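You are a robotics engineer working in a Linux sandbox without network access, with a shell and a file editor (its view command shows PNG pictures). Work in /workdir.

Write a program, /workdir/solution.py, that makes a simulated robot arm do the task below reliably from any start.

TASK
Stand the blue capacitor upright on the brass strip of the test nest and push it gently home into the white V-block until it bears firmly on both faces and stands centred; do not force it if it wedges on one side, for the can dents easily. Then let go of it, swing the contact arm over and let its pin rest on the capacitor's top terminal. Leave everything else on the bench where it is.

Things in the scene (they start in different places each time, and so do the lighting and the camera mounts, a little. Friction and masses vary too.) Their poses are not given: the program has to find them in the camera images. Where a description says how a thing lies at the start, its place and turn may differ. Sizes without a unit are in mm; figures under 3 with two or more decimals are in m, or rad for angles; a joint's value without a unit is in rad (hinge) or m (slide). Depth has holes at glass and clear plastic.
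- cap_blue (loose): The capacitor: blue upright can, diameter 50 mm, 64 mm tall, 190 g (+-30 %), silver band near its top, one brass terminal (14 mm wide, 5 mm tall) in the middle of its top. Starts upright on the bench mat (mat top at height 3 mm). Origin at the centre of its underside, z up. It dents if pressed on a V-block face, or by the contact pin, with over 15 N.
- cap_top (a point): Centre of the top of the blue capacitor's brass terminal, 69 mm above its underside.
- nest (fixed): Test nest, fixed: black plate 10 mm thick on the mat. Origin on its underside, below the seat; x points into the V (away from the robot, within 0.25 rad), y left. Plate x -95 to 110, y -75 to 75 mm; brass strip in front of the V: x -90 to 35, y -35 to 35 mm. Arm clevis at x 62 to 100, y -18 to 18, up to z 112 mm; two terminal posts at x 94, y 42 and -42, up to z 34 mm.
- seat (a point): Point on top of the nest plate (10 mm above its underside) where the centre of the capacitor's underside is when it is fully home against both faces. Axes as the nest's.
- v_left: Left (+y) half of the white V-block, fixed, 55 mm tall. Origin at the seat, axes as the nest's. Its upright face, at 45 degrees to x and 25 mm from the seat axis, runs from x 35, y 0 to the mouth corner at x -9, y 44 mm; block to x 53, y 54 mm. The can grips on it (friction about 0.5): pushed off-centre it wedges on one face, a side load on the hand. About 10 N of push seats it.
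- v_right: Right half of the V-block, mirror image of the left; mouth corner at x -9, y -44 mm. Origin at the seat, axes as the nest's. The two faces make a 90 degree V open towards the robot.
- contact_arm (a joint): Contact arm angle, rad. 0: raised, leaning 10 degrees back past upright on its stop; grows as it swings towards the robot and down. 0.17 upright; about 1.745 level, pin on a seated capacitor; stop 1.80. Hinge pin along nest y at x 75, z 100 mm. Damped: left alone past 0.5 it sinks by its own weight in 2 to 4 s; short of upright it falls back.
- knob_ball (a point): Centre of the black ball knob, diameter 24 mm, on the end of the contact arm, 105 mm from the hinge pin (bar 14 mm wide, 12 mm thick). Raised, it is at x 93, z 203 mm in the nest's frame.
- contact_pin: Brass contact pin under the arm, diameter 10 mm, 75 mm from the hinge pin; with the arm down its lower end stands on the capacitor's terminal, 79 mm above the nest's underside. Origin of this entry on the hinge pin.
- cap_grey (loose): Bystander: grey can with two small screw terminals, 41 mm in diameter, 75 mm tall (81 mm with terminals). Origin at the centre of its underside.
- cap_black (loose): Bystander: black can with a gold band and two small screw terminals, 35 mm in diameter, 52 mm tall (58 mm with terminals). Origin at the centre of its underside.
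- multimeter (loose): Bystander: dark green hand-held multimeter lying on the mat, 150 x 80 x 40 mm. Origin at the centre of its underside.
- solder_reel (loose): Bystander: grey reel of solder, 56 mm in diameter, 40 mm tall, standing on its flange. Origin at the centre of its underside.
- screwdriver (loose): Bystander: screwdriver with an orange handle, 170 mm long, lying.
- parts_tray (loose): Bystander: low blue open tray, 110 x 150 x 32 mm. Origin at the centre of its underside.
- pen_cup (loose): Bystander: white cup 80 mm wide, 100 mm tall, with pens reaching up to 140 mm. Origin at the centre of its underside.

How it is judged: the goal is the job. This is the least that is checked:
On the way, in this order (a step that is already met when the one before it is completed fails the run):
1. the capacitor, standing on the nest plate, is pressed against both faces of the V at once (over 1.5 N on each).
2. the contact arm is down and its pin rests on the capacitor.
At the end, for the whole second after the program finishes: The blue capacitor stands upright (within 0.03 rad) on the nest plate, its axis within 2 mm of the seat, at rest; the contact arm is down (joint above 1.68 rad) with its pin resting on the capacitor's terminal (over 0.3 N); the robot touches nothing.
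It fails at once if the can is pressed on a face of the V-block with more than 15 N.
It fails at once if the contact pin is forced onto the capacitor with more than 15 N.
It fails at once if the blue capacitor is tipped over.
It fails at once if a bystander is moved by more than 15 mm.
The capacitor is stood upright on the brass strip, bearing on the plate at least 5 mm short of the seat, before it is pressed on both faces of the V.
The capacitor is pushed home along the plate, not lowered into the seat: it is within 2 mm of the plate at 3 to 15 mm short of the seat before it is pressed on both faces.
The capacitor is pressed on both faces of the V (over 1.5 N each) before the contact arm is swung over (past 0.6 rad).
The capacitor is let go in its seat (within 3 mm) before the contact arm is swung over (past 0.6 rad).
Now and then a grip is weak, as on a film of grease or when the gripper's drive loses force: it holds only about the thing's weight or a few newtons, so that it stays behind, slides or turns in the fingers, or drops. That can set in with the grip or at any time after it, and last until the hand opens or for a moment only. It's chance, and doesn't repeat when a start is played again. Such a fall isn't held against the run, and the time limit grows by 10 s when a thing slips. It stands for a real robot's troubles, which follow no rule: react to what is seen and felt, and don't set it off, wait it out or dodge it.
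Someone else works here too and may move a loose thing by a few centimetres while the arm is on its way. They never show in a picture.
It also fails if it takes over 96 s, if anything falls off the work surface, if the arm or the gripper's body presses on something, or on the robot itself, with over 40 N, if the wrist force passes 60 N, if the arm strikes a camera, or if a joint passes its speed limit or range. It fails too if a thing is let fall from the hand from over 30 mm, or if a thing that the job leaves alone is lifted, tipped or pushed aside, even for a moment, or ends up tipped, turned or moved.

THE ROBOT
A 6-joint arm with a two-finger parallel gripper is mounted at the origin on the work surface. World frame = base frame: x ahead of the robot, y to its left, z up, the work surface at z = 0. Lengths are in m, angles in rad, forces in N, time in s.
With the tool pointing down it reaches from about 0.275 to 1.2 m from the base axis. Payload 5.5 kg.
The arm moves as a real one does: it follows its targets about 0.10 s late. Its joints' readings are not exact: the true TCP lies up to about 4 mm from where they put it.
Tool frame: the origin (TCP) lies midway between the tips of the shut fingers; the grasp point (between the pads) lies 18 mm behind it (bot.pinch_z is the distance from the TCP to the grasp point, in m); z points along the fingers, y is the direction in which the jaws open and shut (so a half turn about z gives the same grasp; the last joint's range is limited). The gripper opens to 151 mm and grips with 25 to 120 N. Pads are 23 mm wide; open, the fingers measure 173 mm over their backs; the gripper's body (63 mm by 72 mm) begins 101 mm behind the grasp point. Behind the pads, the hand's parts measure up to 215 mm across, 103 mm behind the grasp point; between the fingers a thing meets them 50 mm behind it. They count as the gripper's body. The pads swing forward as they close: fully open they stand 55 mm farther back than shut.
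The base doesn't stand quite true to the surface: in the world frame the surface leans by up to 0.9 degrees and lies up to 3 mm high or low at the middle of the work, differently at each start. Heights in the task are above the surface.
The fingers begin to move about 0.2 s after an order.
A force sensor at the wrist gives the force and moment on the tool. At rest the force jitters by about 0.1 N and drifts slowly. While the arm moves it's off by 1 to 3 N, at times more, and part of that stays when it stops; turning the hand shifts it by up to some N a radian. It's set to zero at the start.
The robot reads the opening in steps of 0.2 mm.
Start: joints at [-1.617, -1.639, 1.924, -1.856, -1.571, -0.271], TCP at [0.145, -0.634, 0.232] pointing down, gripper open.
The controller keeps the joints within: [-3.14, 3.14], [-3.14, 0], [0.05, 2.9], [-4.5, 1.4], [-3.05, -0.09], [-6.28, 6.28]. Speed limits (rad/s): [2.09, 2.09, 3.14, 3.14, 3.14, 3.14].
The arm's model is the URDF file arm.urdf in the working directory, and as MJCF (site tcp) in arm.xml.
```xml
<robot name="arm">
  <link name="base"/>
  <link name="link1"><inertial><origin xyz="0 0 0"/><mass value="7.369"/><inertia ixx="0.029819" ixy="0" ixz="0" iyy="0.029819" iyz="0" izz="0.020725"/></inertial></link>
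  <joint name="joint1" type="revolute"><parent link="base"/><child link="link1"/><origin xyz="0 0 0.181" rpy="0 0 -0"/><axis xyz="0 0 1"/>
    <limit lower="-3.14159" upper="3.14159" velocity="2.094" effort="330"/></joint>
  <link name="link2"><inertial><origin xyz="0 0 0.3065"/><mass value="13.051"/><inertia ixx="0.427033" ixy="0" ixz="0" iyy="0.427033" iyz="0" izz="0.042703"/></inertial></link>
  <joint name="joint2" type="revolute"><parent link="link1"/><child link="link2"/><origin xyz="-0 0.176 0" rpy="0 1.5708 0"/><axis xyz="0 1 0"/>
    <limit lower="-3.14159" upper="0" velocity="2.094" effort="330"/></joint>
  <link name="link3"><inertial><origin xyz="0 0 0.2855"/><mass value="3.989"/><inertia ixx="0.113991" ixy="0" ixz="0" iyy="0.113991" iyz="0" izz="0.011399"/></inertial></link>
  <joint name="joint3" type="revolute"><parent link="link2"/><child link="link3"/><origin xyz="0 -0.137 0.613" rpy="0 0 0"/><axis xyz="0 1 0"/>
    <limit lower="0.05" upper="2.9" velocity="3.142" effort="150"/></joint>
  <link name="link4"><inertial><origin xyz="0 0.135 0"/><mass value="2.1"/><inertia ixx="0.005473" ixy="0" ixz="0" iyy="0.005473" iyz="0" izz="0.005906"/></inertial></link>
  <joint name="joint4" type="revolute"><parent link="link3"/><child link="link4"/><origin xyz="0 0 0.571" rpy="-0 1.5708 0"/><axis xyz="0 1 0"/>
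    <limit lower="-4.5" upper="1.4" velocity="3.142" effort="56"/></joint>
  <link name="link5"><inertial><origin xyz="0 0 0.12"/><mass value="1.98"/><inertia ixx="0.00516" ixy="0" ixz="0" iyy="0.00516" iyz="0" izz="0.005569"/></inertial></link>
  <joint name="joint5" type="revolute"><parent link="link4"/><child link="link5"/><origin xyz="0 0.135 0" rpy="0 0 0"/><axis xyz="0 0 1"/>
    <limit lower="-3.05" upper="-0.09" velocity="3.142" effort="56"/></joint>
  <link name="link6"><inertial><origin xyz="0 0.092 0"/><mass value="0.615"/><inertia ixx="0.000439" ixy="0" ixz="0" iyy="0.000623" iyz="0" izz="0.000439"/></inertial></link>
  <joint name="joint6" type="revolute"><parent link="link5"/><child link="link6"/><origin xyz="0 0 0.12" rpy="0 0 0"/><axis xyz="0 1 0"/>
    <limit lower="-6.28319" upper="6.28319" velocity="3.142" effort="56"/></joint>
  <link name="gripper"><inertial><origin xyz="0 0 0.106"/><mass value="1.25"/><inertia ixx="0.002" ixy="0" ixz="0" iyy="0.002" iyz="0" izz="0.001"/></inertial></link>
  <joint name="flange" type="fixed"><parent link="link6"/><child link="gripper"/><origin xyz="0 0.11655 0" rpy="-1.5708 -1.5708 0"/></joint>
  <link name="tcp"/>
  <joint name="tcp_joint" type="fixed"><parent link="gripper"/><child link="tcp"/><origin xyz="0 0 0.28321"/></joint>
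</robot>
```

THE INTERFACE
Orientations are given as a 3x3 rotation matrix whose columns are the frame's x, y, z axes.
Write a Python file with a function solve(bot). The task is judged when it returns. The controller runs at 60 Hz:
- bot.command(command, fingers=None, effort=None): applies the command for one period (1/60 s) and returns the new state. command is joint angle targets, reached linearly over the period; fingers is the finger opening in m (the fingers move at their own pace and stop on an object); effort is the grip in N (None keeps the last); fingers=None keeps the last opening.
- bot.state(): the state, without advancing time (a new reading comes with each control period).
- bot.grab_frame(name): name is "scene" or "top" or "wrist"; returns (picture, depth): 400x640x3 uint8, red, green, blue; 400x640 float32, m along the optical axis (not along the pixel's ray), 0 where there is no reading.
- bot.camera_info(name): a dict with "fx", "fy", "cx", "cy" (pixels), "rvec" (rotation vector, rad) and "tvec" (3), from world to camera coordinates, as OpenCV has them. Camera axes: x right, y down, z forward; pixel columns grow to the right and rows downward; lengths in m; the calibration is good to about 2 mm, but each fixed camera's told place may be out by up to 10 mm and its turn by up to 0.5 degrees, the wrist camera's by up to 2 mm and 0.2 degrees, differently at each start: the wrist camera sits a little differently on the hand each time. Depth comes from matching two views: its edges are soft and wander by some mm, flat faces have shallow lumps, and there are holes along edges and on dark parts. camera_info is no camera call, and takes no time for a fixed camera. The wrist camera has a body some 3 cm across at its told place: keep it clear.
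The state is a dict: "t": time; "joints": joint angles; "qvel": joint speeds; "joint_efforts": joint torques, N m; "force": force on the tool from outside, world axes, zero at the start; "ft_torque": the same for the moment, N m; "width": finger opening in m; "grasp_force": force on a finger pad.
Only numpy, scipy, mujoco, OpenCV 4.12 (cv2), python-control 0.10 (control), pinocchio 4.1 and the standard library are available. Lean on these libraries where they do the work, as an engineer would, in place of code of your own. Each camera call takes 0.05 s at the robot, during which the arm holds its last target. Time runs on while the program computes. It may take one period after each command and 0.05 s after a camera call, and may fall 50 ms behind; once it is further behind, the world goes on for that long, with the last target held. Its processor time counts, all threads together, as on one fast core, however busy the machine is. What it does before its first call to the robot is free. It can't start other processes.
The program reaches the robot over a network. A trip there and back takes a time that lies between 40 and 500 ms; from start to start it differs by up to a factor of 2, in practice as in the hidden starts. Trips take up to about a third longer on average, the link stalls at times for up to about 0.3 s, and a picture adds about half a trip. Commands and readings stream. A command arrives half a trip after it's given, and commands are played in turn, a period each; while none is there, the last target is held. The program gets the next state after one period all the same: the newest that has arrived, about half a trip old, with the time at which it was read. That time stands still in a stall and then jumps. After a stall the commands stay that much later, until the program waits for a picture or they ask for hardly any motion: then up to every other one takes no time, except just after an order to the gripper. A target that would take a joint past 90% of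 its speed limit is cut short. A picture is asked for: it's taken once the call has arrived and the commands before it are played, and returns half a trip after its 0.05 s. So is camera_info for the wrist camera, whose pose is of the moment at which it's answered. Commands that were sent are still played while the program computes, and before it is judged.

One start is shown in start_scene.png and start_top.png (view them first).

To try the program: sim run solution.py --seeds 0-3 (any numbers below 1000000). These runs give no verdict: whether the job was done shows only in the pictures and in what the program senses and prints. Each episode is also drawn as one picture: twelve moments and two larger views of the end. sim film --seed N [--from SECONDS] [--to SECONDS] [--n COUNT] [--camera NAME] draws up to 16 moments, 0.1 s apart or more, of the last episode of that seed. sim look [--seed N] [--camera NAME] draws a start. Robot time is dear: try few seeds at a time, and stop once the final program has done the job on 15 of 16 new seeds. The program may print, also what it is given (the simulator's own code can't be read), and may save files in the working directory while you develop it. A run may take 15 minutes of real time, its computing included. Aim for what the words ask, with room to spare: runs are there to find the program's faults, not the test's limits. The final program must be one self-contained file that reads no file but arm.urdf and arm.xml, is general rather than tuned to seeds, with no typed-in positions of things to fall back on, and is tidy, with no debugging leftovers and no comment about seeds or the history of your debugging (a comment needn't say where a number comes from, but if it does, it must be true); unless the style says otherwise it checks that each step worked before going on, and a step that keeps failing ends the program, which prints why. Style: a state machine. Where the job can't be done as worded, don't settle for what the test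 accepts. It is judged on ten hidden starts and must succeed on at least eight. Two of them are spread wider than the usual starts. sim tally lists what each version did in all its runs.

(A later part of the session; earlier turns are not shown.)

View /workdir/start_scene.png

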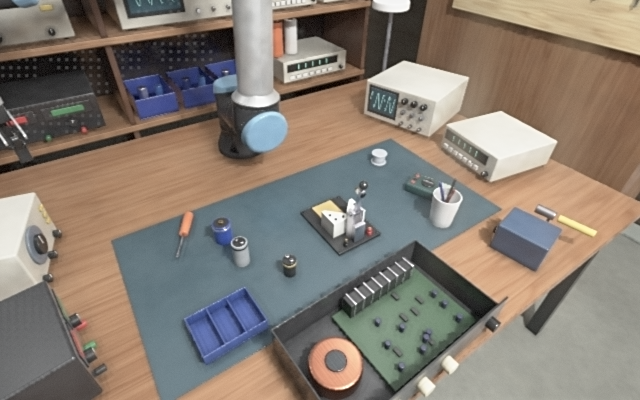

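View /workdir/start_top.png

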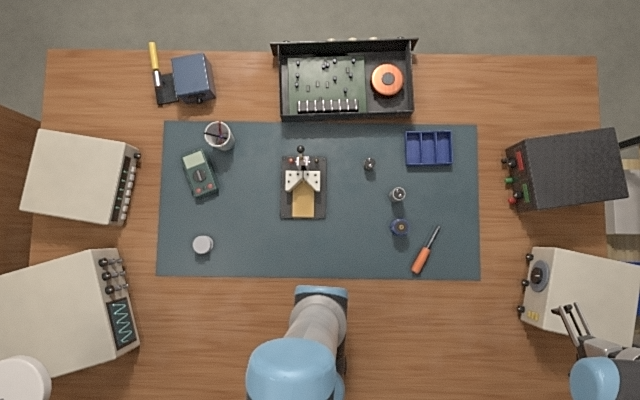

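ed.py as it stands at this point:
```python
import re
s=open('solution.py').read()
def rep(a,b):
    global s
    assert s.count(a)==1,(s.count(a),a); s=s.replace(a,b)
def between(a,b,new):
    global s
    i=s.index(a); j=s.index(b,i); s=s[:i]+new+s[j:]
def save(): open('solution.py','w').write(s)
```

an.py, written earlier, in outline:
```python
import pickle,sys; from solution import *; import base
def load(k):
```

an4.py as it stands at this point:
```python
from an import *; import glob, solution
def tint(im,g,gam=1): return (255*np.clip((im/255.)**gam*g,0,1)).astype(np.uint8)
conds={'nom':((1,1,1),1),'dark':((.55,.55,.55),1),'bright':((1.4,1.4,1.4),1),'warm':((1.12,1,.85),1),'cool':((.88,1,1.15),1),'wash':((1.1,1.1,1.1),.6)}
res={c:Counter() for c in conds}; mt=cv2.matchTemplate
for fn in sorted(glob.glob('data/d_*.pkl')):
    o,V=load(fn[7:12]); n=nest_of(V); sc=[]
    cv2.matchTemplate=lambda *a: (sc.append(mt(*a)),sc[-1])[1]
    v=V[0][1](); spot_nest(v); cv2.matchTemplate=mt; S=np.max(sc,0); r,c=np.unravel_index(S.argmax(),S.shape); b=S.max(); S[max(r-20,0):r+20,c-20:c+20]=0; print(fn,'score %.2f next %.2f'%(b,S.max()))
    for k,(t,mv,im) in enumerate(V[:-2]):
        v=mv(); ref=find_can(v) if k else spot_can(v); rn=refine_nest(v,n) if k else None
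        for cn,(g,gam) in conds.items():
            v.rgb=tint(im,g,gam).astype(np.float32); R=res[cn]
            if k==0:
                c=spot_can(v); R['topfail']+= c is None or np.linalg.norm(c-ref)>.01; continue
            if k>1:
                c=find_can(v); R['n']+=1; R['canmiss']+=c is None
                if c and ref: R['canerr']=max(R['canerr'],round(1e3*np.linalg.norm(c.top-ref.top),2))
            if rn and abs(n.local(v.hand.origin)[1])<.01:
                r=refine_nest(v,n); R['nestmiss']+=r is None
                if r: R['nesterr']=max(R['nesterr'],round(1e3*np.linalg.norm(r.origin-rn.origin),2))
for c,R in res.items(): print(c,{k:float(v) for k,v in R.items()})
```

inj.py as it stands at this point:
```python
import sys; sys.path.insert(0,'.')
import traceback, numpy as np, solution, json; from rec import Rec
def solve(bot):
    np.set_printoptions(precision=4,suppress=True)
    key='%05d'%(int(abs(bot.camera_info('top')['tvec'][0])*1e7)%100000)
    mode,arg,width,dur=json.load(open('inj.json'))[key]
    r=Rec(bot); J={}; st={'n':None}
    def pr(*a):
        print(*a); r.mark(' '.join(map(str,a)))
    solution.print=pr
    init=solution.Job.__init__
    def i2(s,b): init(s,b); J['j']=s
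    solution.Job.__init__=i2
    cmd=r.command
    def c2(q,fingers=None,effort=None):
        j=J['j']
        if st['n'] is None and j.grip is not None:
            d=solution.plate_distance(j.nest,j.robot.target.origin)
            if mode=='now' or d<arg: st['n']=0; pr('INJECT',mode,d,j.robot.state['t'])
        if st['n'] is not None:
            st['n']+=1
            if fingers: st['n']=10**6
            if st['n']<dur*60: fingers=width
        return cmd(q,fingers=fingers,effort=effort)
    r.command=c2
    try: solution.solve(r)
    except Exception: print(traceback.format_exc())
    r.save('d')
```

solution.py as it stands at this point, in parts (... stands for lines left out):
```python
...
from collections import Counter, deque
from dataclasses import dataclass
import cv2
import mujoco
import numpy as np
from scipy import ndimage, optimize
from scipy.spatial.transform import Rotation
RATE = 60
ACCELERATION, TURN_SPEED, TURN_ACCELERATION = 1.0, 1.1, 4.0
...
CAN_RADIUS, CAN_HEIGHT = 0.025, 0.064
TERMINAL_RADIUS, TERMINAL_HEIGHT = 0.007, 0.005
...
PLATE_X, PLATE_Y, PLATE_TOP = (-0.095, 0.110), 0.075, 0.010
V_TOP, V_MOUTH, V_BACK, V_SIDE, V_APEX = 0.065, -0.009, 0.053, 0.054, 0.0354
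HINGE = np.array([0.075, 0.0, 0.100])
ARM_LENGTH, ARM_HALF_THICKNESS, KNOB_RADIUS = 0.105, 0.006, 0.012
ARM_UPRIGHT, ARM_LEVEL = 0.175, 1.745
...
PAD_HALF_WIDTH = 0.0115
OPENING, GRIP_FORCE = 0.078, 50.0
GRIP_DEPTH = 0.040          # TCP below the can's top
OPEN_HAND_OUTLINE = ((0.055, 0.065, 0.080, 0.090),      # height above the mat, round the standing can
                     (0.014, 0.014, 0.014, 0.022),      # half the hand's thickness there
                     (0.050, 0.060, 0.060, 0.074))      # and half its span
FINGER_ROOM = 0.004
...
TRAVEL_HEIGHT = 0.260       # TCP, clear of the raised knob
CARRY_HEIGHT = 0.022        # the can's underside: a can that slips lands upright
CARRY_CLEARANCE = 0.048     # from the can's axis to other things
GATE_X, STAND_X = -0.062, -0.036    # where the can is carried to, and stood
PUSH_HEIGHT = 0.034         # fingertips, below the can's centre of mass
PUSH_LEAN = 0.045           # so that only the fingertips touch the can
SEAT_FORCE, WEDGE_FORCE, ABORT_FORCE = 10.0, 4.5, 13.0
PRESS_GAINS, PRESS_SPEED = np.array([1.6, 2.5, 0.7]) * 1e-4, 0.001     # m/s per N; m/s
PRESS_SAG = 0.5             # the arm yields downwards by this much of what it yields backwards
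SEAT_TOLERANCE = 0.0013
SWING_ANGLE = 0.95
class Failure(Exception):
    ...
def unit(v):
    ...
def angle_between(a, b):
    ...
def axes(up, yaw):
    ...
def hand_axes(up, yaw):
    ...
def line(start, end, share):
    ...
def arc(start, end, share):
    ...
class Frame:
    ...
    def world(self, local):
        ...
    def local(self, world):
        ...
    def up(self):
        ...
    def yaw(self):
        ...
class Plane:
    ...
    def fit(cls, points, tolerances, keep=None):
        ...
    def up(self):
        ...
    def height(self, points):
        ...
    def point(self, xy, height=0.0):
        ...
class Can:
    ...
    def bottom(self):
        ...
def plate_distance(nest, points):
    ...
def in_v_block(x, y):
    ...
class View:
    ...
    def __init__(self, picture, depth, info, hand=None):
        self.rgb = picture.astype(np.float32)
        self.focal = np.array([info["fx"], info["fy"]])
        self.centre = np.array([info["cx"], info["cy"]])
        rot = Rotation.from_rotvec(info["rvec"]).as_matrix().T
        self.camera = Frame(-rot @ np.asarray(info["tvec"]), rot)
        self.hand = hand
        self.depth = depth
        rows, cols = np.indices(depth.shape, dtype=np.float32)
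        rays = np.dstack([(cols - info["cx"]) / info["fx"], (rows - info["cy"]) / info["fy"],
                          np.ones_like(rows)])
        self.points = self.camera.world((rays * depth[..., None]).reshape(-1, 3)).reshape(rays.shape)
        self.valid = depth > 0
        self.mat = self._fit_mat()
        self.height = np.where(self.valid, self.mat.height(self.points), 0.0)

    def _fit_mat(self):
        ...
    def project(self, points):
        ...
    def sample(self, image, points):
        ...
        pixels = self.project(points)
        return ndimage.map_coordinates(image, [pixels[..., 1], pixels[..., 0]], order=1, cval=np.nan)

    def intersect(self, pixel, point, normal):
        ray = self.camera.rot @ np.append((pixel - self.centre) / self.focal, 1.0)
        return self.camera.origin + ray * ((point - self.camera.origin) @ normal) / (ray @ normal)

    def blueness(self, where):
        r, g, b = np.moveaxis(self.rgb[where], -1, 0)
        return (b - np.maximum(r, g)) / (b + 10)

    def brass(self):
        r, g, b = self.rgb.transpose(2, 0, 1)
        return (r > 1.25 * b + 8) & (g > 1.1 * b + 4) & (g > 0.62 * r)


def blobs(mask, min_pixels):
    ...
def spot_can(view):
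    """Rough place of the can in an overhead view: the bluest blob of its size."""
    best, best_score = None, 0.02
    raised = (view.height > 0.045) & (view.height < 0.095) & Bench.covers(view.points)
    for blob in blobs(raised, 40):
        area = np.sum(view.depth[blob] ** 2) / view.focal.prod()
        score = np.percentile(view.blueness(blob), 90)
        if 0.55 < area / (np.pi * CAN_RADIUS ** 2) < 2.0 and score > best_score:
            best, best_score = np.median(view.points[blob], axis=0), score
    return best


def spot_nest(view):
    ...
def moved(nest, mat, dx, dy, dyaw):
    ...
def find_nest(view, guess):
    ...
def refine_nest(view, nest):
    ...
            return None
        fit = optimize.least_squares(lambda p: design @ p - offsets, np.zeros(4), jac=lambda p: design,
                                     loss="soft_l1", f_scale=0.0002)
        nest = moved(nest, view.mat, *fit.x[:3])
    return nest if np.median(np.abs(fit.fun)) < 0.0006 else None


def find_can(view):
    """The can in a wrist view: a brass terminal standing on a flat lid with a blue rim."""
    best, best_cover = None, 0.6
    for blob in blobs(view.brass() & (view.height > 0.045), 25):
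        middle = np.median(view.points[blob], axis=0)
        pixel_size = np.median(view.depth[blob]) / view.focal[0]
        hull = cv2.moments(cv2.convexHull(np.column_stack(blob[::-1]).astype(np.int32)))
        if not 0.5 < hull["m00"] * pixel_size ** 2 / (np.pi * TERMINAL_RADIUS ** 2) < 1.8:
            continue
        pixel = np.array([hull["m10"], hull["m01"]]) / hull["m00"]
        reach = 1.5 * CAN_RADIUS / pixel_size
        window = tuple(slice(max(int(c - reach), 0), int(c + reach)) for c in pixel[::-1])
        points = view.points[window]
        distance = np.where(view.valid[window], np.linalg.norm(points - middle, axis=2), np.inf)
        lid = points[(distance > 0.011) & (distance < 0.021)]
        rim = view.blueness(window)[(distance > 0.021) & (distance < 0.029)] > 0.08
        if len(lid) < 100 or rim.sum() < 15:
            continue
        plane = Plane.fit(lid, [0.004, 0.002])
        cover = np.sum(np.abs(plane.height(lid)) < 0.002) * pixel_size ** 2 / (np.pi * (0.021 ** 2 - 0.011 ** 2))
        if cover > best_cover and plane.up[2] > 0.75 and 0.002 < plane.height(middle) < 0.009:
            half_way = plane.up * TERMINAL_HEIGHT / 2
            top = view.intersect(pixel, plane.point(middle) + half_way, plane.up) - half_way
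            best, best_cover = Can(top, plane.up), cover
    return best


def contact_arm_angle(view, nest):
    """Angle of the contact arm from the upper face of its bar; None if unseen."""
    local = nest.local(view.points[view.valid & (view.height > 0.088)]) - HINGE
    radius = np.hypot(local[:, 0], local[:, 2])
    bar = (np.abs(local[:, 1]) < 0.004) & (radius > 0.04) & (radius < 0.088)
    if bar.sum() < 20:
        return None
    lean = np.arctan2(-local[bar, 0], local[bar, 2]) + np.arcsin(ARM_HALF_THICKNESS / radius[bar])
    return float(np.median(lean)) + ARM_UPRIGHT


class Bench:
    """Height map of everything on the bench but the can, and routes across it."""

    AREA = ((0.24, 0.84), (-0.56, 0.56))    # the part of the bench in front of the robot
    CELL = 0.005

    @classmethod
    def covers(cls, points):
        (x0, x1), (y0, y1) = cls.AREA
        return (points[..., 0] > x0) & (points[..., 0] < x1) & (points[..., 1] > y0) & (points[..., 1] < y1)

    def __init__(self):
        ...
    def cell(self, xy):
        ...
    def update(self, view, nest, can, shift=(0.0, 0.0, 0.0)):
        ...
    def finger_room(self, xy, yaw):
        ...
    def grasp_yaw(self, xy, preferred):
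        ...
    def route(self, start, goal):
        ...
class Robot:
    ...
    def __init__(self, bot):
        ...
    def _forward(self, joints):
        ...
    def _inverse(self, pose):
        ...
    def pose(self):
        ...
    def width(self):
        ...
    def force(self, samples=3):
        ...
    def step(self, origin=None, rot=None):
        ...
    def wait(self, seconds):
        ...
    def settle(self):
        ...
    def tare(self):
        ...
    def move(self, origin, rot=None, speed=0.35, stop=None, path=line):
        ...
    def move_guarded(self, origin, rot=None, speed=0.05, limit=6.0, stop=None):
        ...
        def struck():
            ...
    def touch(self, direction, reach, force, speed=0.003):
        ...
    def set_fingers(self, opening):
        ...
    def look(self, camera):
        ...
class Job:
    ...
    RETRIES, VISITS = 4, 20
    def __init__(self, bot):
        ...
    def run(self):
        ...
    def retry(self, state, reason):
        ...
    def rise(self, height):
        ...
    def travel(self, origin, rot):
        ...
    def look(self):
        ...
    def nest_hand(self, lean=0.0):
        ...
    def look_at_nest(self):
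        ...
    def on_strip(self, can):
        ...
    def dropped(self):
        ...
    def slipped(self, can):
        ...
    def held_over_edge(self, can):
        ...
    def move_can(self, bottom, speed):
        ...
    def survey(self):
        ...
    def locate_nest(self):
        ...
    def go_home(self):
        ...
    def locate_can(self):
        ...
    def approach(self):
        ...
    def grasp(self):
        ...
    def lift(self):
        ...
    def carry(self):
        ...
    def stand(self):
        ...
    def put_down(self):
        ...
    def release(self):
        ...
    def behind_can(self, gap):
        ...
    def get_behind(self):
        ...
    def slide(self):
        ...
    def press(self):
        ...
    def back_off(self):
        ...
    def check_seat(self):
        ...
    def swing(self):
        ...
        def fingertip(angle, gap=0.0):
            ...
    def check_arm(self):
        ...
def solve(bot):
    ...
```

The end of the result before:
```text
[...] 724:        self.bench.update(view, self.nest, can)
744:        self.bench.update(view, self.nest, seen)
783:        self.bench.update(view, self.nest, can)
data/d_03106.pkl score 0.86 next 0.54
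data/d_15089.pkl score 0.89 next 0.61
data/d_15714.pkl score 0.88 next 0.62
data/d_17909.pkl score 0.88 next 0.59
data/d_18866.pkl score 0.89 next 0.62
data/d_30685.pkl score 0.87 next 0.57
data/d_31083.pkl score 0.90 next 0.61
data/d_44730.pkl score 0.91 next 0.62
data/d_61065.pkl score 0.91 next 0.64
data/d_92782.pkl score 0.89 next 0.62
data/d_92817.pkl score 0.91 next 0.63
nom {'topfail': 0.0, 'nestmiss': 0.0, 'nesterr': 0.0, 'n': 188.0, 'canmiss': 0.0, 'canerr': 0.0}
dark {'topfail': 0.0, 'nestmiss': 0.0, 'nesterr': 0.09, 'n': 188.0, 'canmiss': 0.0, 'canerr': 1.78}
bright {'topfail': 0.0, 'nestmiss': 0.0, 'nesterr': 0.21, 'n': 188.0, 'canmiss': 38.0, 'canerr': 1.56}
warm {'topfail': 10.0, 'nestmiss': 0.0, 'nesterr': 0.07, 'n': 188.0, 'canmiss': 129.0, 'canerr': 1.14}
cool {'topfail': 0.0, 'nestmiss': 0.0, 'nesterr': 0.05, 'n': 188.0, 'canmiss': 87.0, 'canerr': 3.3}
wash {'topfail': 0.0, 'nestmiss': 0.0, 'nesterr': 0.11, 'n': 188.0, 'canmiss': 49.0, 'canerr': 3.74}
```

```bash
cd /workdir; cp solution.py old.py; python - <<'E'
from ed import *
between('    def blueness','\n\ndef blobs','''    def blueness(self, where):
        """Log ratio of blue to red; a tint of the light only shifts it."""
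        rgb = self.rgb[where] + 8.0
        return np.log(rgb[..., 2] / rgb[..., 0])
''')
rep("best, best_score = None, 0.02","best, best_score = None, -np.inf")
between('def find_can(view)','def contact_arm_angle','''def find_can(view):
    """The can in a wrist view, found among the terminal-sized bumps on raised things."""
    pixel_size = (view.mat.height(view.camera.origin) - CAN_HEIGHT - PLATE_TOP) / view.focal[0]
    relief = cv2.medianBlur(view.height.astype(np.float32), 5)
    bumps = cv2.morphologyEx(relief, cv2.MORPH_TOPHAT, np.ones((int(0.009 / pixel_size) * 2 + 1,) * 2))
    terminal_pixels = np.pi * (TERMINAL_RADIUS / pixel_size) ** 2
    for blob in blobs((bumps > 0.002) & (bumps < 0.008) & (relief > 0.05) & view.valid, 0.3 * terminal_pixels):
        can = measure_can(view, blob) if len(blob[0]) < 3 * terminal_pixels else None
        if can:
            return can
    return None


def measure_can(view, blob):
    """The can, if `blob` is a brass terminal standing on a flat lid with a blue rim."""
    middle = np.median(view.points[blob], axis=0)
    pixel_size = np.median(view.depth[blob]) / view.focal[0]
    reach = 1.5 * CAN_RADIUS / pixel_size
    window = tuple(slice(max(int(c.mean() - reach), 0), int(c.mean() + reach)) for c in blob)
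    points = view.points[window]
    distance = np.where(view.valid[window], np.linalg.norm(points - middle, axis=2), np.inf)
    lid, rim, terminal = (distance > 0.011) & (distance < 0.021), np.abs(distance - 0.025) < 0.004, distance < 0.011
    lid_pixels = np.pi * (0.021 ** 2 - 0.011 ** 2) / pixel_size ** 2
    if lid.sum() < 0.7 * lid_pixels or not rim.any() or not terminal.any():
        return None
    plane = Plane.fit(points[lid], [0.004, 0.002])
    flat = np.sum(np.abs(plane.height(points[lid])) < 0.002) > 0.7 * lid_pixels
    if not (flat and plane.up[2] > 0.75 and 0.002 < plane.height(middle) < 0.009):
        return None

    blueness = view.blueness(window)
    blueness -= np.median(blueness[lid])
    brass = np.percentile(blueness[terminal], 15)
    if brass > -0.15 or np.percentile(blueness[rim], 90) < 0.12:
        return None
    rows, cols = max(blobs(terminal & (blueness < 0.55 * brass), 1), key=lambda region: len(region[0]))
    hull = cv2.moments(cv2.convexHull(np.column_stack([cols, rows]).astype(np.int32)))
    if not 0.5 < hull["m00"] * pixel_size ** 2 / (np.pi * TERMINAL_RADIUS ** 2) < 2.0:
        return None
    pixel = np.array([hull["m10"], hull["m01"]]) / hull["m00"] + [window[1].start, window[0].start]
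    half_way = plane.up * TERMINAL_HEIGHT / 2
    return Can(view.intersect(pixel, plane.point(middle) + half_way, plane.up) - half_way, plane.up)


''')
save()
E
sed -i 's/ref=find_can(v) if k else spot_can(v)/v.__class__=old.View; ref=old.find_can(v) if k else old.spot_can(v); v.__class__=View/; s/import glob, solution/import glob, solution, old/' an4.py; time python an4.py | tail -6; wc solution.py
```

```text
nom {'topfail': 0.0, 'nestmiss': 0.0, 'nesterr': 0.0, 'n': 188.0, 'canmiss': 0.0, 'canerr': 1.75}
dark {'topfail': 0.0, 'nestmiss': 0.0, 'nesterr': 0.09, 'n': 188.0, 'canmiss': 0.0, 'canerr': 1.77}
bright {'topfail': 0.0, 'nestmiss': 0.0, 'nesterr': 0.21, 'n': 188.0, 'canmiss': 0.0, 'canerr': 1.71}
warm {'topfail': 0.0, 'nestmiss': 0.0, 'nesterr': 0.07, 'n': 188.0, 'canmiss': 0.0, 'canerr': 1.49}
cool {'topfail': 0.0, 'nestmiss': 0.0, 'nesterr': 0.05, 'n': 188.0, 'canmiss': 0.0, 'canerr': 1.74}
wash {'topfail': 0.0, 'nestmiss': 0.0, 'nesterr': 0.11, 'n': 188.0, 'canmiss': 7.0, 'canerr': 0.95}
  974  5180 45398 solution.py

real	1m8.796s
user	2m27.828s
sys	0m0.484s
```

```bash
cd /workdir; cat > an5.py <<'E'
from an import *; import glob, old, time
T=[];E=[]
for fn in sorted(glob.glob('data/d_*.pkl')):
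    o,V=load(fn[7:12])
    for k,(t,mv,im) in list(enumerate(V))[2:-2]:
        v=mv(); t0=time.process_time(); c=find_can(v); T.append(time.process_time()-t0); v.__class__=old.View; r=old.find_can(v); e=np.linalg.norm(c.top-r.top)*1e3; E.append(e)
        if e>.5: print(fn,t,'new',v.hand.local(c.top)*1e3,'old',v.hand.local(r.top)*1e3)
print(np.mean(T),np.max(T),np.median(E))
E
python an5.py; grep -n "^def \|^class \|    def " solution.py | awk '{printf "%s %s; ",$1,$2$3}'
```

```text
data/d_15089.pkl 23.65 new [ -0.29   0.29 -39.72] old [ -0.85   0.35 -39.72]
data/d_15089.pkl 27.225 new [ -0.     0.28 -39.67] old [  1.72  -0.07 -39.67]
data/d_30685.pkl 14.0167 new [ -0.02   0.05 -39.71] old [ -0.35   0.43 -39.71]
data/d_30685.pkl 15.5083 new [  0.     0.06 -36.21] old [ -0.36   0.4  -36.21]
data/d_92817.pkl 11.8667 new [  0.02  -0.03 -40.05] old [  1.49  -0.38 -40.02]
data/d_92817.pkl 12.9833 new [  0.05  -0.4  -39.6 ] old [  1.59  -0.81 -39.57]
data/d_92817.pkl 35.1 new [ -0.09   0.05 -40.03] old [  1.59  -0.34 -40.02]
data/d_92817.pkl 36.2083 new [ -0.05  -0.41 -39.6 ] old [  1.56  -0.78 -39.58]
data/d_92817.pkl 45.3583 new [  0.06  -0.48 -39.56] old [ -0.44  -0.25 -39.56]
0.09607659206914894 0.20914696100000185 0.11420059835691881
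57:class Failure(Exception):; 63:def unit(v):; 67:def angle_between(a,b):; 71:def axes(up,yaw):; 77:def hand_axes(up,yaw):; 82:def line(start,end,; 86:def arc(start,end,; 94:class Frame:; 98: defworld(self,; 101: deflocal(self,; 105: defup(self):; 109: defyaw(self):; 114:class Plane:; 119: deffit(cls,; 129: defup(self):; 132: defheight(self,; 135: defpoint(self,; 140:class Can:; 145: defbottom(self):; 149:def plate_distance(nest,points):; 157:def in_v_block(x,y):; 164:class View:; 167: def__init__(self,; 183: def_fit_mat(self):; 197: defproject(self,; 201: defsample(self,; 206: defintersect(self,; 210: defblueness(self,; 216:def blobs(mask,min_pixels):; 225:def spot_can(view):; 237:def spot_nest(view):; 264:def moved(nest,mat,; 268:def find_nest(view,guess):; 286:def refine_nest(view,nest):; 312:def find_can(view):; 325:def measure_can(view,blob):; 356:def contact_arm_angle(view,nest):; 367:class Bench:; 374: defcovers(cls,; 378: def__init__(self):; 383: defcell(self,; 388: defupdate(self,; 409: deffinger_room(self,; 417: defgrasp_yaw(self,; 422: defroute(self,; 449:class Robot:; 452: def__init__(self,; 463: def_forward(self,; 469: def_inverse(self,; 485: defpose(self):; 490: defwidth(self):; 493: defforce(self,; 496: defstep(self,; 509: defwait(self,; 514: defsettle(self):; 524: deftare(self):; 530: defmove(self,; 546: defmove_guarded(self,; 551: defstruck():; 566: deftouch(self,; 577: defset_fingers(self,; 587: deflook(self,; 597:class Job:; 602: def__init__(self,; 615: defrun(self):; 624: defretry(self,; 633: defrise(self,; 638: deftravel(self,; 644: deflook(self):; 649: defnest_hand(self,; 653: deflook_at_nest(self):; 660: defon_strip(self,; 666: defdropped(self):; 669: defslipped(self,; 677: defheld_over_edge(self,; 684: defmove_can(self,; 695: defsurvey(self):; 706: deflocate_nest(self):; 721: defgo_home(self):; 728: deflocate_can(self):; 741: defapproach(self):; 764: defgrasp(self):; 782: deflift(self):; 788: defcarry(self):; 822: defstand(self):; 828: defput_down(self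):; 844: defrelease(self):; 852: defbehind_can(self,; 857: defget_behind(self):; 873: defslide(self):; 891: defpress(self):; 915: defback_off(self):; 921: defcheck_seat(self):; 932: defswing(self):; 934: deffingertip(angle,; 952: defcheck_arm(self):; 969:def solve(bot):;
```

```bash
cd /workdir; python - <<'E'
s=open('inj.py').read()
s=s.replace("    cmd=r.command\n","""    cmd=r.command
    if mode=='high':
        solution.CARRY_CLEARANCE=0.075; sl=solution.Job.slide; rn=solution.refine_nest
        def slide(s):
            solution.refine_nest=lambda v,n: solution.moved(rn(v,n),v.mat,0,0.002,0)
            x=sl(s); solution.refine_nest=rn; return x
        solution.Job.slide=slide
""")
open('inj.py','w').write(s)
E
echo '{"17909":["d",0.12,0.0505,99],"44730":["d",0.042,0.0505,0.2],"92817":["now",0,0.0502,99],"31083":["high",-9,0,0]}' > inj.json
sim run inj.py --seeds 2-5 | grep -v drawn
```

```text
seed 2: ran (79.01 s, 0.14 s of it while the program computed)
  peaks (forces smoothed over 0.04 s; joint_speed as a share of its limit): {'wrist_N': 10.21, 'joint_speed': 0.41}; upsets: ['cap_blue was moved 19 mm at 9.4 s']
  printed:
      0.0 s  survey
      0.8 s  locate_nest
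      8.0 s  locate_can
      8.8 s  approach
             something was moved
     11.3 s  approach
     12.9 s  grasp
     16.0 s  lift
     16.6 s  carry
     19.4 s  carry
    INJECT d 0.11798737642908232 20.5
             felt the load change on the way
     21.4 s  carry
             the can slipped
     21.8 s  put_down
     22.2 s  release
     23.9 s  locate_can
     24.5 s  approach
             lost sight of the can
     27.0 s  locate_can
     27.9 s  approach
     29.8 s  grasp
     33.1 s  lift
     33.7 s  carry
             the can slipped
     34.4 s  put_down
     35.0 s  release
     36.5 s  locate_can
     37.2 s  approach
     38.8 s  grasp
     42.0 s  lift
     42.5 s  carry
     44.0 s  carry
     46.4 s  carry
     47.8 s  carry
     48.2 s  stand
     49.2 s  put_down
     50.9 s  release
     52.5 s  locate_can
     53.1 s  get_behind
     56.3 s  slide
    DBG slide -6.09 -0.03
    DBG slide -0.99 -0.1
     60.6 s  press
    DBG press 9.2 -0.05 1.17 [ 3.3333 -0.1568  1.0122]
     66.3 s  back_off
     67.3 s  check_seat
    DBG seat (array([ 0.0798, -0.2316, 74.724 ]), 0.0008680006869037761)
     68.1 s  swing
     76.0 s  check_arm
    DBG arm 76.6417 1.7417563542575298
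    DBG arm 77.5417 1.741868073908407
    Done: the capacitor is seated and the pin rests on its terminal.
    saved data/d_17909.pkl
seed 3: ran (58.88 s, 0.06 s of it while the program computed)
  peaks (forces smoothed over 0.04 s; joint_speed as a share of its limit): {'wrist_N': 12.22, 'joint_speed': 0.42}; upsets: ['cap_blue was moved 25 mm at 2.4 s']
  printed:
      0.0 s  survey
      0.8 s  locate_nest
      7.1 s  locate_can
      7.9 s  approach
      9.9 s  grasp
     12.9 s  lift
     13.5 s  carry
    INJECT d 0.041833247757337225 15.3167
     16.0 s  carry
             the can slipped
     16.6 s  put_down
     16.9 s  release
     18.5 s  locate_can
     19.1 s  approach
     20.4 s  grasp
     23.5 s  lift
     24.0 s  carry
     26.3 s  carry
     28.1 s  carry
     28.6 s  stand
     29.5 s  put_down
     31.2 s  release
     32.8 s  locate_can
     33.4 s  get_behind
     36.4 s  slide
    DBG slide -4.81 -0.22
    DBG slide -1.12 -0.15
     40.4 s  press
    DBG press 9.14 -0.07 1.02 [ 3.1889 -0.4697  0.8564]
     46.5 s  back_off
     47.5 s  check_seat
    DBG seat (array([-0.1438, -0.3321, 74.4401]), 0.0010045222640326955)
     48.1 s  swing
     56.0 s  check_arm
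    DBG arm 56.5167 1.7392714754618208
    DBG arm 57.4333 1.738786235888526
    Done: the capacitor is seated and the pin rests on its terminal.
    saved data/d_44730.pkl
seed 4: ran (58.9 s, 0.07 s of it while the program computed)
  peaks (forces smoothed over 0.04 s; joint_speed as a share of its limit): {'wrist_N': 10.07, 'joint_speed': 0.42}
  printed:
      0.0 s  survey
      0.8 s  locate_nest
      7.5 s  locate_can
      8.2 s  approach
     10.0 s  grasp
     13.1 s  lift
    INJECT now 0.14203848971301458 13.1083
     13.7 s  carry
             the can slipped
     14.4 s  put_down
     14.7 s  release
     16.3 s  locate_can
     17.0 s  approach
     18.4 s  grasp
     21.5 s  lift
     22.0 s  carry
     24.6 s  carry
     26.3 s  carry
     28.2 s  carry
     28.6 s  stand
     29.6 s  put_down
     31.3 s  release
     32.9 s  locate_can
     33.5 s  get_behind
     36.5 s  slide
    DBG slide -4.58 0.17
    DBG slide -1.06 0.11
     40.6 s  press
    DBG press 9.21 -0.12 1.12 [ 3.2514 -0.2576  0.9791]
     46.3 s  back_off
     47.3 s  check_seat
    DBG seat (array([-0.0546,  0.0756, 74.5204]), 0.004340108357124982)
     48.1 s  swing
     55.9 s  check_arm
    DBG arm 56.5667 1.7407859022265173
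    DBG arm 57.475 1.7368334922335533
    Done: the capacitor is seated and the pin rests on its terminal.
    saved data/d_92817.pkl
seed 5: ran (54.43 s, 0.18 s of it while the program computed)
  peaks (forces smoothed over 0.04 s; joint_speed as a share of its limit): {'wrist_N': 10.69, 'joint_speed': 0.43}
  printed:
      0.0 s  survey
      0.8 s  locate_nest
      8.1 s  locate_can
      8.8 s  approach
     10.7 s  grasp
     13.5 s  lift
     14.0 s  carry
     15.8 s  carry
     21.5 s  carry
     21.8 s  stand
     24.3 s  put_down
     25.8 s  release
     27.4 s  locate_can
     28.0 s  get_behind
     30.9 s  slide
    DBG slide -3.59 -1.74
    DBG slide -1.71 -0.99
     34.6 s  press
    DBG press 9.31 0.11 0.92 [ 3.8706 -0.8063  1.0373]
     42.3 s  back_off
     43.2 s  check_seat
    DBG seat (array([ 0.1614, -0.1637, 74.4793]), 0.0027863007983539275)
     43.9 s  swing
     51.7 s  check_arm
    DBG arm 52.1833 1.7414699102784288
    DBG arm 53.025 1.7410639621656439
    Done: the capacitor is seated and the pin rests on its terminal.
    saved data/d_31083.pkl
4 run
```

```bash
cd /workdir; python an.py 17909 pics | cut -c1-150 | sed -n 8,22p; python an.py 17909 log 20.4 24.4 6;python an.py 17909 log 32.6 35 6; python -c "
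import cv2; m=cv2.imread('m.png'); cv2.imwrite('m.png',m[600:1500])"
```

View /workdir/m.png

```text
19.6 can (array([ -28.17, -245.63,   85.49]), 'hand', array([ -0.37,   0.22, -39.72]), array([  -0.11,   -0.14, -100.  ]), np.float64(85.3)) nest None
21.6 can (array([ -49.73, -139.11,   64.97]), 'hand', array([  3.59,   0.17, -19.13]), array([  -0.07,   -0.37, -100.  ]), np.float64(64.7)) nest (arr
22.1 can (array([ -49.8 , -139.06,   64.96]), 'hand', array([  3.52,   0.13, -19.12]), array([   0.22,   -0.11, -100.  ]), np.float64(64.7)) nest (arr
24.4 can (array([ -49.11, -139.43,   64.68]), 'hand', array([ 4.22,  0.37, 56.15]), array([  -0.31,   -0.17, -100.  ]), np.float64(64.6)) nest (array(
25.9 can None nest (array([ 0.99, -0.84, -0.13]), 0.0002)
27.7 can (array([ -48.31, -139.39,   64.54]), 'hand', array([ -0.32,   1.04, 135.59]), array([  -0.25,    0.47, -100.  ]), np.float64(64.7)) nest (arr
29.6 can (array([ -49.43, -139.18,   64.85]), 'hand', array([-1.11, -0.21, 14.68]), array([   0.09,   -0.07, -100.  ]), np.float64(64.7)) nest (array(
31.8 can (array([ -49.88, -139.21,   64.99]), 'hand', array([ -0.46,   0.03, -40.14]), array([  -0.25,    0.03, -100.  ]), np.float64(64.7)) nest (arr
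32.9 can (array([ -49.75, -139.37,   64.97]), 'hand', array([ -0.41,   0.15, -40.05]), array([  -0.02,    0.16, -100.  ]), np.float64(64.7)) nest (arr
34.3 can (array([ -49.87, -138.95,   64.91]), 'hand', array([ -0.72,   0.03, -18.7 ]), array([   0.19,    0.13, -100.  ]), np.float64(64.7)) nest (arr
34.8 can (array([ -49.8 , -138.94,   64.95]), 'hand', array([ -0.63,   0.02, -18.75]), array([   0.18,    0.03, -100.  ]), np.float64(64.7)) nest (arr
37.0 can (array([ -49.21, -139.22,   64.7 ]), 'hand', array([-0.08,  0.3 , 56.54]), array([  -0.3 ,    0.08, -100.  ]), np.float64(64.7)) nest (array(
38.6 can (array([ -49.51, -138.93,   64.86]), 'hand', array([-0.28, -0.3 , 14.84]), array([   0.2,    0.3, -100. ]), np.float64(64.7)) nest (array([ 1
40.6 can (array([ -50.04, -139.07,   65.01]), 'hand', array([ -0.52,   0.14, -40.16]), array([  -0.22,    0.07, -100.  ]), np.float64(64.7)) nest (arr
41.8 can (array([ -49.59, -139.19,   64.94]), 'hand', array([ -0.52,   0.18, -39.72]), array([  -0.02,   -0.16, -100.  ]), np.float64(64.7)) nest (arr
20.44 [ -38.36 -201.07   45.87] [ -31.72 -228.92   45.81] [ 0.17 -0.19 -0.93] [-0.07  0.   -0.01] 48.5 51.8
['INJECT d 0.11798737642908232 20.5']
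20.55 [ -41.3  -188.86   45.86] [ -34.18 -218.72   45.78] [ 0.15 -0.26 -1.66] [-0.06  0.    0.  ] 48.5 51.8
20.64 [ -44.32 -176.33   45.85] [ -36.58 -208.82   45.76] [-0.08  0.29 -1.4 ] [-0.05  0.    0.  ] 48.5 51.8
20.74 [ -47.33 -163.86   45.85] [ -39.39 -197.11   45.75] [ 0.03  0.19 -0.99] [-0.04  0.01 -0.01] 48.5 51.8
20.85 [ -50.22 -151.84   45.84] [ -42.62 -183.76   45.74] [ 0.   -0.3  -1.49] [-0.02  0.01  0.01] 48.5 51.8
20.95 [ -52.91 -140.68   45.83] [ -45.53 -171.28   45.81] [ 0.39 -0.39  0.04] [-0.01  0.01  0.  ] 50.5 0.0
21.04 [ -53.33 -138.93   45.83] [ -48.19 -160.03   45.87] [-0.45  0.87  0.61] [-0.01  0.02 -0.  ] 50.5 0.0
21.13 [ -53.33 -138.93   45.83] [ -50.81 -149.23   45.85] [-0.29 -0.67  0.23] [-0.09  0.01  0.  ] 50.5 0.1
21.23 [ -53.33 -138.93   45.83] [ -52.97 -140.65   45.81] [-1.01  1.86 -0.03] [ 0.19  0.08 -0.01] 50.5 0.1
21.34 [ -53.33 -138.93   45.83] [ -53.33 -139.     45.84] [ 0.02 -0.02 -0.29] [-0.05  0.01 -0.  ] 50.5 0.1
['         felt the load change on the way', ' 21.4 s  carry']
['         the can slipped', ' 21.8 s  put_down']
[' 22.2 s  release']
22.27 [ -53.33 -138.93   45.83] [ -53.32 -138.93   45.83] [ 0.08 -0.13  0.18] [-0.01  0.01 -0.  ] 50.5 0.0
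22.38 [ -53.33 -138.93   45.83] [ -53.34 -138.93   45.83] [ 0.12 -0.16 -0.22] [-0.01  0.01 -0.  ] 50.5 0.0
22.45 [ -53.33 -138.93   45.83] [ -53.32 -138.93   45.84] [ 0.1   0.26 -0.07] [-0.01  0.01  0.01] 50.5 0.0
22.57 [ -53.33 -138.93   45.83] [ -53.33 -138.95   45.83] [ 0.07 -0.04 -0.09] [-0.    0.02 -0.  ] 50.5 0.0
22.68 [ -53.33 -138.93   45.83] [ -53.33 -138.93   45.83] [-0.09  0.1   0.26] [-0.01  0.02 -0.  ] 66.1 0.0
22.77 [ -53.33 -138.93   45.83] [ -53.33 -138.93   45.83] [ 0.26 -0.29  0.06] [-0.01  0.01 -0.  ] 77.7 0.0
22.88 [ -53.33 -138.93   45.83] [ -53.32 -138.93   45.84] [-0.05  0.13 -0.24] [-0.01  0.01 -0.  ] 78.0 0.0
22.97 [ -53.33 -138.93   45.83] [ -53.33 -138.95   45.83] [ 0.18 -0.1  -0.05] [-0.01  0.01  0.  ] 78.0 0.0
23.07 [ -53.33 -138.93   49.48] [ -53.33 -138.94   45.83] [ 0.15  0.04 -0.15] [-0.    0.01  0.01] 78.0 0.0
23.18 [ -53.33 -138.93   58.99] [ -53.33 -138.93   45.84] [ 0.17  0.09 -0.27] [-0.    0.    0.01] 78.0 0.0
23.27 [ -53.33 -138.93   72.23] [ -53.58 -138.91   47.25] [-0.1  -0.01 -1.24] [-0.    0.02 -0.  ] 78.0 0.0
23.38 [ -53.33 -138.93   87.08] [ -53.64 -138.92   53.88] [-0.14  0.58 -0.61] [-0.01  0.01 -0.  ] 78.0 0.0
23.48 [ -53.33 -138.93  101.39] [ -53.55 -138.9    65.24] [ 0.07  0.38 -0.31] [-0.02  0.01 -0.  ] 78.0 0.0
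23.55 [ -53.33 -138.93  113.03] [ -53.42 -138.95   75.71] [ 0.27 -0.17 -0.4 ] [-0.01  0.01 -0.01] 78.0 0.0
23.68 [ -53.33 -138.93  119.88] [ -53.27 -138.95   94.06] [0.25 0.53 0.61] [-0.02  0.01 -0.  ] 78.0 0.0
23.77 [ -53.33 -138.93  120.83] [ -53.12 -138.97  107.15] [0.41 0.58 1.99] [-0.01  0.05 -0.  ] 78.0 0.0
[' 23.9 s  locate_can']
23.88 [ -53.33 -138.93  120.83] [ -53.09 -138.99  116.32] [0.09 0.15 0.86] [-0.02  0.03 -0.  ] 78.0 0.0
23.97 [ -53.33 -138.93  120.83] [ -53.02 -138.98  120.09] [-0.22 -0.27  0.52] [-0.03  0.    0.01] 78.0 0.0
24.07 [ -53.33 -138.93  120.83] [ -53.16 -138.96  120.9 ] [0.11 0.14 0.08] [-0.    0.02 -0.01] 78.0 0.0
32.65 [ -49.43 -139.26   24.85] [ -48.95 -139.36   25.23] [ 0.37 -0.12  4.37] [ 0.03 -0.16 -0.  ] 48.5 52.1
[' 33.1 s  lift']
33.17 [ -49.43 -139.25   25.35] [ -49.32 -139.29   24.93] [ 0.1  -0.18  0.89] [-0.04 -0.07  0.  ] 49.6 10.0
33.27 [ -49.38 -139.2    28.75] [ -49.33 -139.29   24.93] [ 0.12 -0.2   1.03] [-0.04 -0.06 -0.  ] 49.6 10.0
33.38 [ -49.3  -139.13   34.09] [ -49.53 -139.24   25.12] [-0.14 -0.   -1.55] [ 0. -0.  0.] 49.6 9.9
33.48 [ -49.22 -139.05   39.82] [ -49.54 -139.2    26.76] [ 0.01 -0.13 -1.02] [-0.03  0.   -0.  ] 49.6 9.6
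33.58 [ -49.15 -138.98   44.38] [ -49.55 -139.15   30.43] [-0.41  0.01 -1.06] [-0.04  0.02 -0.01] 49.6 8.7
33.67 [ -49.12 -138.96   46.25] [ -49.38 -139.09   35.88] [-0.07 -0.5  -0.86] [-0.04  0.02  0.  ] 49.6 7.6
[' 33.7 s  carry']
33.77 [ -49.12 -138.96   46.25] [ -49.2  -139.04   41.28] [-0.13 -0.07 -0.24] [-0.04  0.02  0.01] 49.5 9.4
33.84 [ -49.12 -138.96   46.25] [ -49.12 -139.     44.05] [-0.47 -0.29 -0.62] [-0.04  0.02 -0.  ] 49.5 9.9
33.98 [ -49.12 -138.96   46.25] [ -49.03 -138.98   46.16] [ 0.42 -0.62 -0.83] [-0.01 -0.02 -0.  ] 49.3 10.0
['         the can slipped', ' 34.4 s  put_down']
[' 35.0 s  release']
34.99 [ -49.12 -138.96   46.25] [ -49.14 -138.94   46.22] [ 0.14 -0.03 -0.6 ] [-0.   -0.03 -0.  ] 49.3 10.0
```

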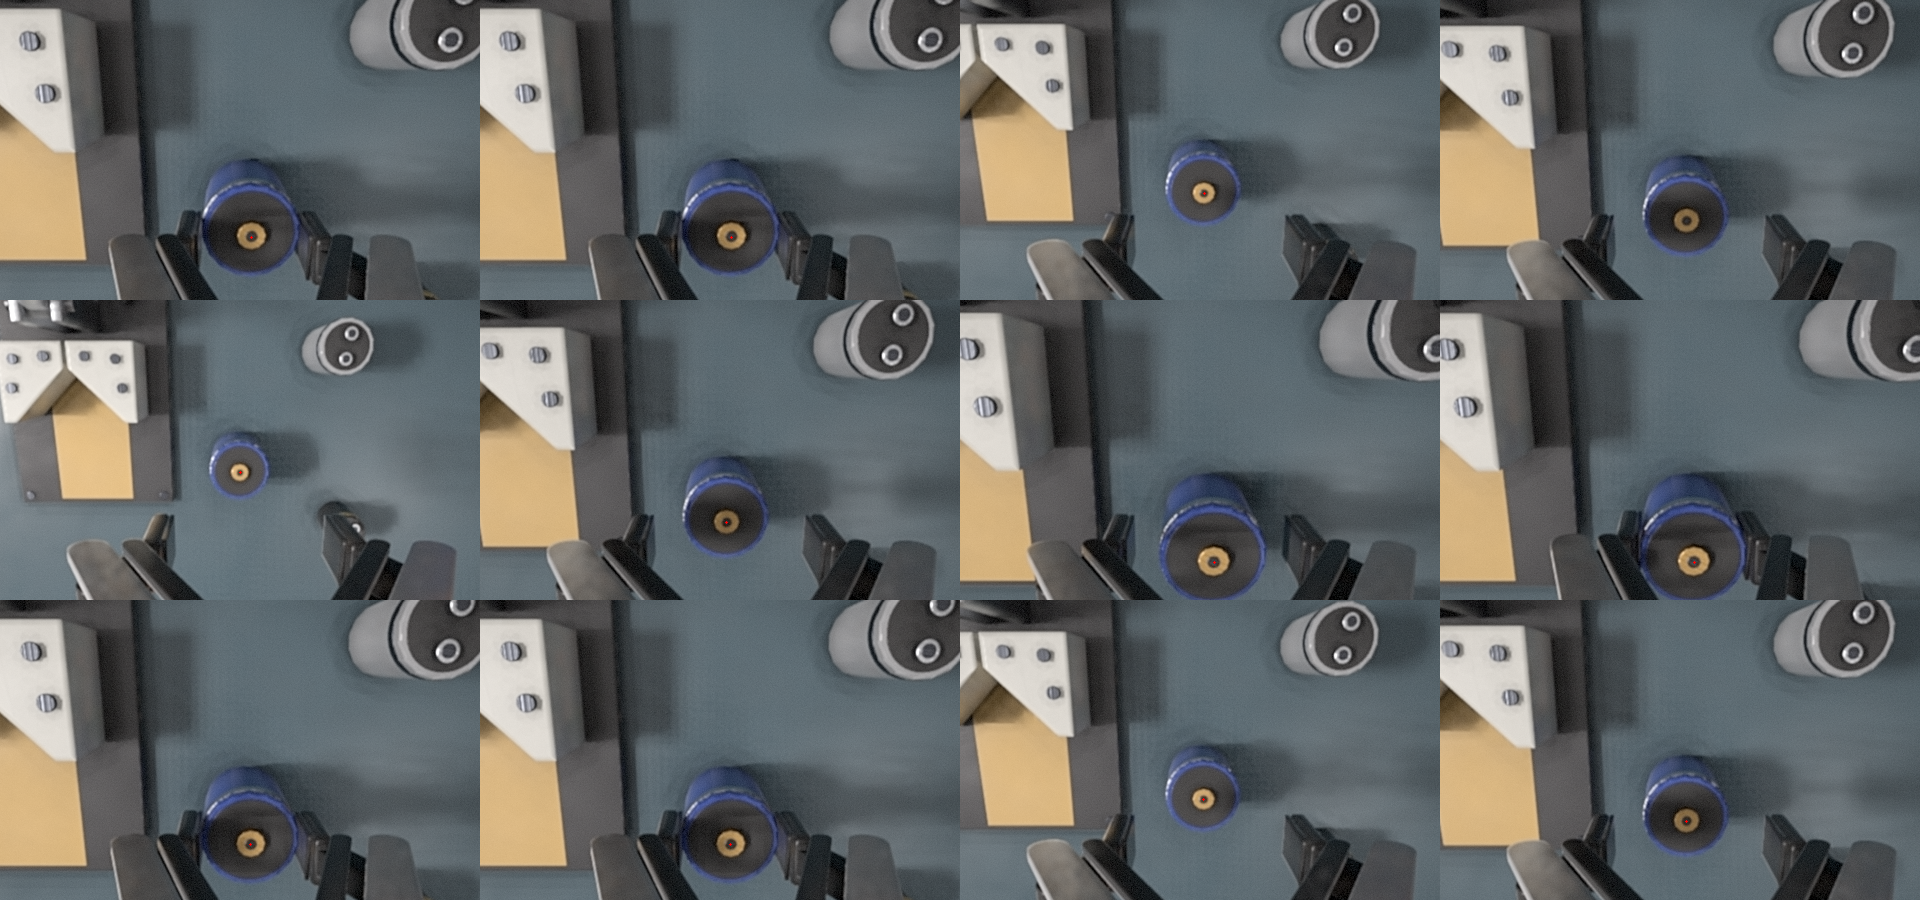

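```bash
cd /workdir; cat > an6.py <<'E'
from an import *; import solution, glob, sys as _s
o,V=load('17909'); v=[x for x in V if abs(x[0]-25.9)<.1][0][1]()
def tr(f,e,a):
    if f.f_code.co_name!='measure_can': return
    def l(f,e,a):
        if e=='return':
            d=f.f_locals; print(f.f_lineno,d['middle'],len(d['blob'][0]),d['lid'].sum()/d['lid_pixels'],d.get('brass'),'blueness' in d and np.percentile(d['blueness'][d['rim']],90),'plane' in d and d['plane'].height(d['middle'])*1e3,'hull' in d and d['hull']['m00']*d['pixel_size']**2/(np.pi*.007**2))
        return l
    return l
_s.settrace(tr); print(find_can(v)); _s.settrace(None)
cv2.imwrite('m.png',cv2.resize(np.hstack([v.rgb[150:270,290:410,::-1].astype(np.uint8),cv2.applyColorMap(np.clip((v.height[150:270,290:410]-.055)/.02*255,0,255).astype(np.uint8),cv2.COLORMAP_TURBO)]),None,fx=5,fy=5,interpolation=0))
E
python an6.py
```

View /workdir/m.png

```text
336 [ 0.62 -0.16  0.08] 405 0.5695545794427112 None False False False
336 [ 0.62 -0.13  0.07] 449 0.5971138388463713 None False False False
340 [0.66 0.08 0.07] 266 0.7556753263578347 None False 3.281535478664062 False
336 [0.65 0.05 0.07] 218 0.6807533806221759 None False False False
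336 [ 0.61 -0.15  0.08] 384 0.6937608245248473 None False False False
340 [0.64 0.02 0.07] 224 0.7622696500853345 None False 2.9332288546403267 False
340 [0.62 0.02 0.07] 208 0.8130866382643018 None False 2.9359032590257836 False
336 [0.61 0.02 0.07] 404 0.5219779258571836 None False False False
336 [ 0.53 -0.11  0.14] 180 0.25253464145132676 None False False False
336 [ 0.56 -0.02  0.21] 868 0.23688527677182686 None False False False
336 [ 0.53 -0.    0.19] 413 0.06470291324579702 None False False False
336 [ 0.56 -0.04  0.23] 818 0.16363527986556237 None False False False
336 [ 0.55 -0.05  0.23] 445 0.2370027568558589 None False False False
336 [ 0.55 -0.08  0.23] 840 0.15515930908709477 None False False False
None
```

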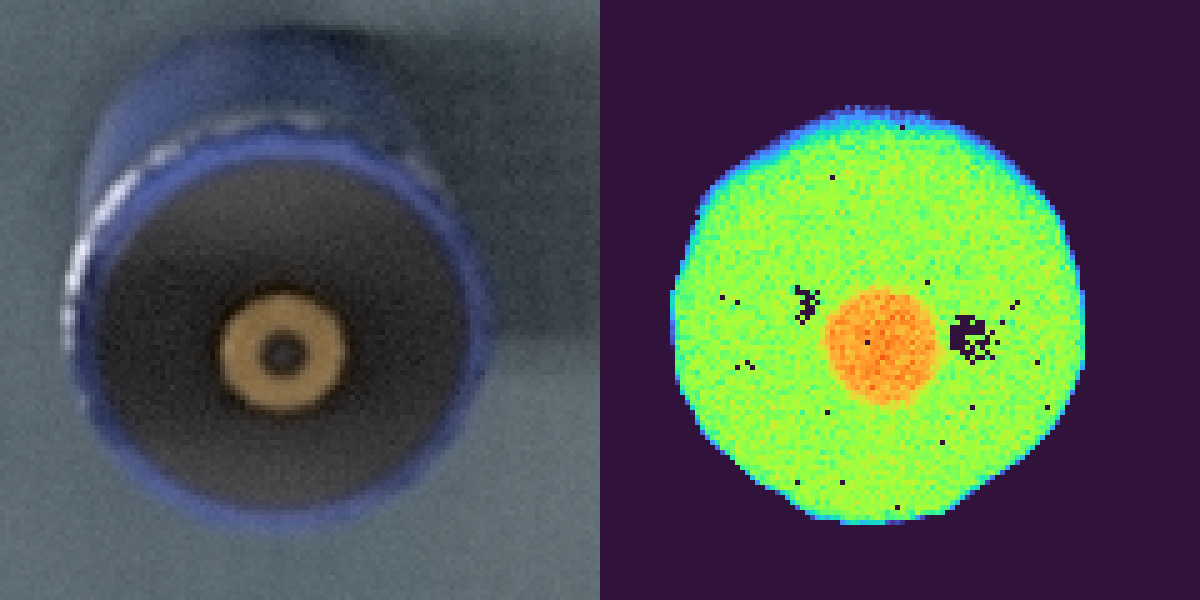

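```bash
cd /workdir; cp solution.py old.py; python - <<'E'
from ed import *
rep('''        self.depth = depth
''','''        self.valid = depth > 0
        if not self.valid.any():
            raise Failure("the camera gives no depth")
        nearest = ndimage.distance_transform_edt(~self.valid, return_distances=False, return_indices=True)
        self.depth = depth = depth[tuple(nearest)]      # holes take the nearest reading
''')
rep('''        self.valid = depth > 0
        self.mat = self._fit_mat()
        self.height = np.where(self.valid, self.mat.height(self.points), 0.0)
''','''        self.mat = self._fit_mat()
        self.height = self.mat.height(self.points)
''')
rep('''    bumps = cv2.morphologyEx(relief, cv2.MORPH_TOPHAT, np.ones((int(0.009 / pixel_size) * 2 + 1,) * 2))
''','''    # An opening wipes out the bumps; the holes in a dark lid are set high so that they play no part.
    kernel = np.ones((int(0.010 / pixel_size) * 2 + 1,) * 2)
    bumps = relief - cv2.morphologyEx(np.where(view.valid, relief, 1.0), cv2.MORPH_OPEN, kernel)
''')
between('    points = view.points[window]\n','    blueness = view.blueness(window)','''    points, valid = view.points[window], view.valid[window]
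    distance = np.linalg.norm(points - middle, axis=2)
    lid, rim, terminal = (distance > 0.011) & (distance < 0.022), np.abs(distance - 0.025) < 0.004, distance < 0.011
    lid_pixels = np.pi * (0.022 ** 2 - 0.011 ** 2) / pixel_size ** 2
    if np.sum(lid & valid) < 0.12 * lid_pixels or not rim.any() or not terminal.any():
        return None
    plane = Plane.fit(points[lid & valid], [0.004, 0.002])
    flat = np.sum(lid & (~valid | (np.abs(plane.height(points)) < 0.002))) > 0.65 * lid_pixels
    if not (flat and plane.up[2] > 0.75 and 0.002 < plane.height(middle) < 0.009):
        return None

''')
save()
E
cat > an7.py <<'E'
from an import *; import glob, old, base
rng=np.random.default_rng(0); R={k:Counter() for k in (0,40,50,60)}; dark=[]
for fn in sorted(glob.glob('data/d_*.pkl')):
    o=pickle.load(open(fn,'rb'))
    for k,(f,i) in enumerate(list(zip(o['frames'],o['infos']))[:-2]):
        if k==1: continue
        im,dep=f[1]; h=Frame(*base.fk(f[2]['joints'])) if k else None; g=cv2.GaussianBlur(im.mean(2),(0,0),1)
        ref=old.find_can(old.View(im,dep,i[1],h)) if k else old.spot_can(old.View(im,dep,i[1]))
        for th in R:
            d=np.where(g+rng.normal(0,4,g.shape)<th,0,dep).astype(np.float32) if th else dep; v=View(im,d,i[1],h)
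            if not k:
                c=spot_can(v); n=spot_nest(v); R[th]['topbad']+= c is None or n is None or np.linalg.norm(c-ref)>.008; continue
            c=find_can(v); R[th]['n']+=1; R[th]['miss']+=c is None
            if c and ref: R[th]['err']=max(R[th]['err'],np.linalg.norm(c.top-ref.top)*1e3); R[th]['tilt']=max(R[th]['tilt'],angle_between(c.axis,ref.axis))
for t,r in R.items(): print(t,{k:round(float(x),3) for k,x in r.items()})
E
python an7.py
```

```text
0 {'topbad': 0.0, 'n': 195.0, 'miss': 0.0, 'err': 0.415, 'tilt': 0.003}
40 {'topbad': 0.0, 'n': 195.0, 'miss': 0.0, 'err': 0.418, 'tilt': 0.003}
50 {'topbad': 0.0, 'n': 195.0, 'miss': 0.0, 'err': 0.45, 'tilt': 0.004}
60 {'topbad': 0.0, 'n': 195.0, 'miss': 0.0, 'err': 0.45, 'tilt': 0.005}
```

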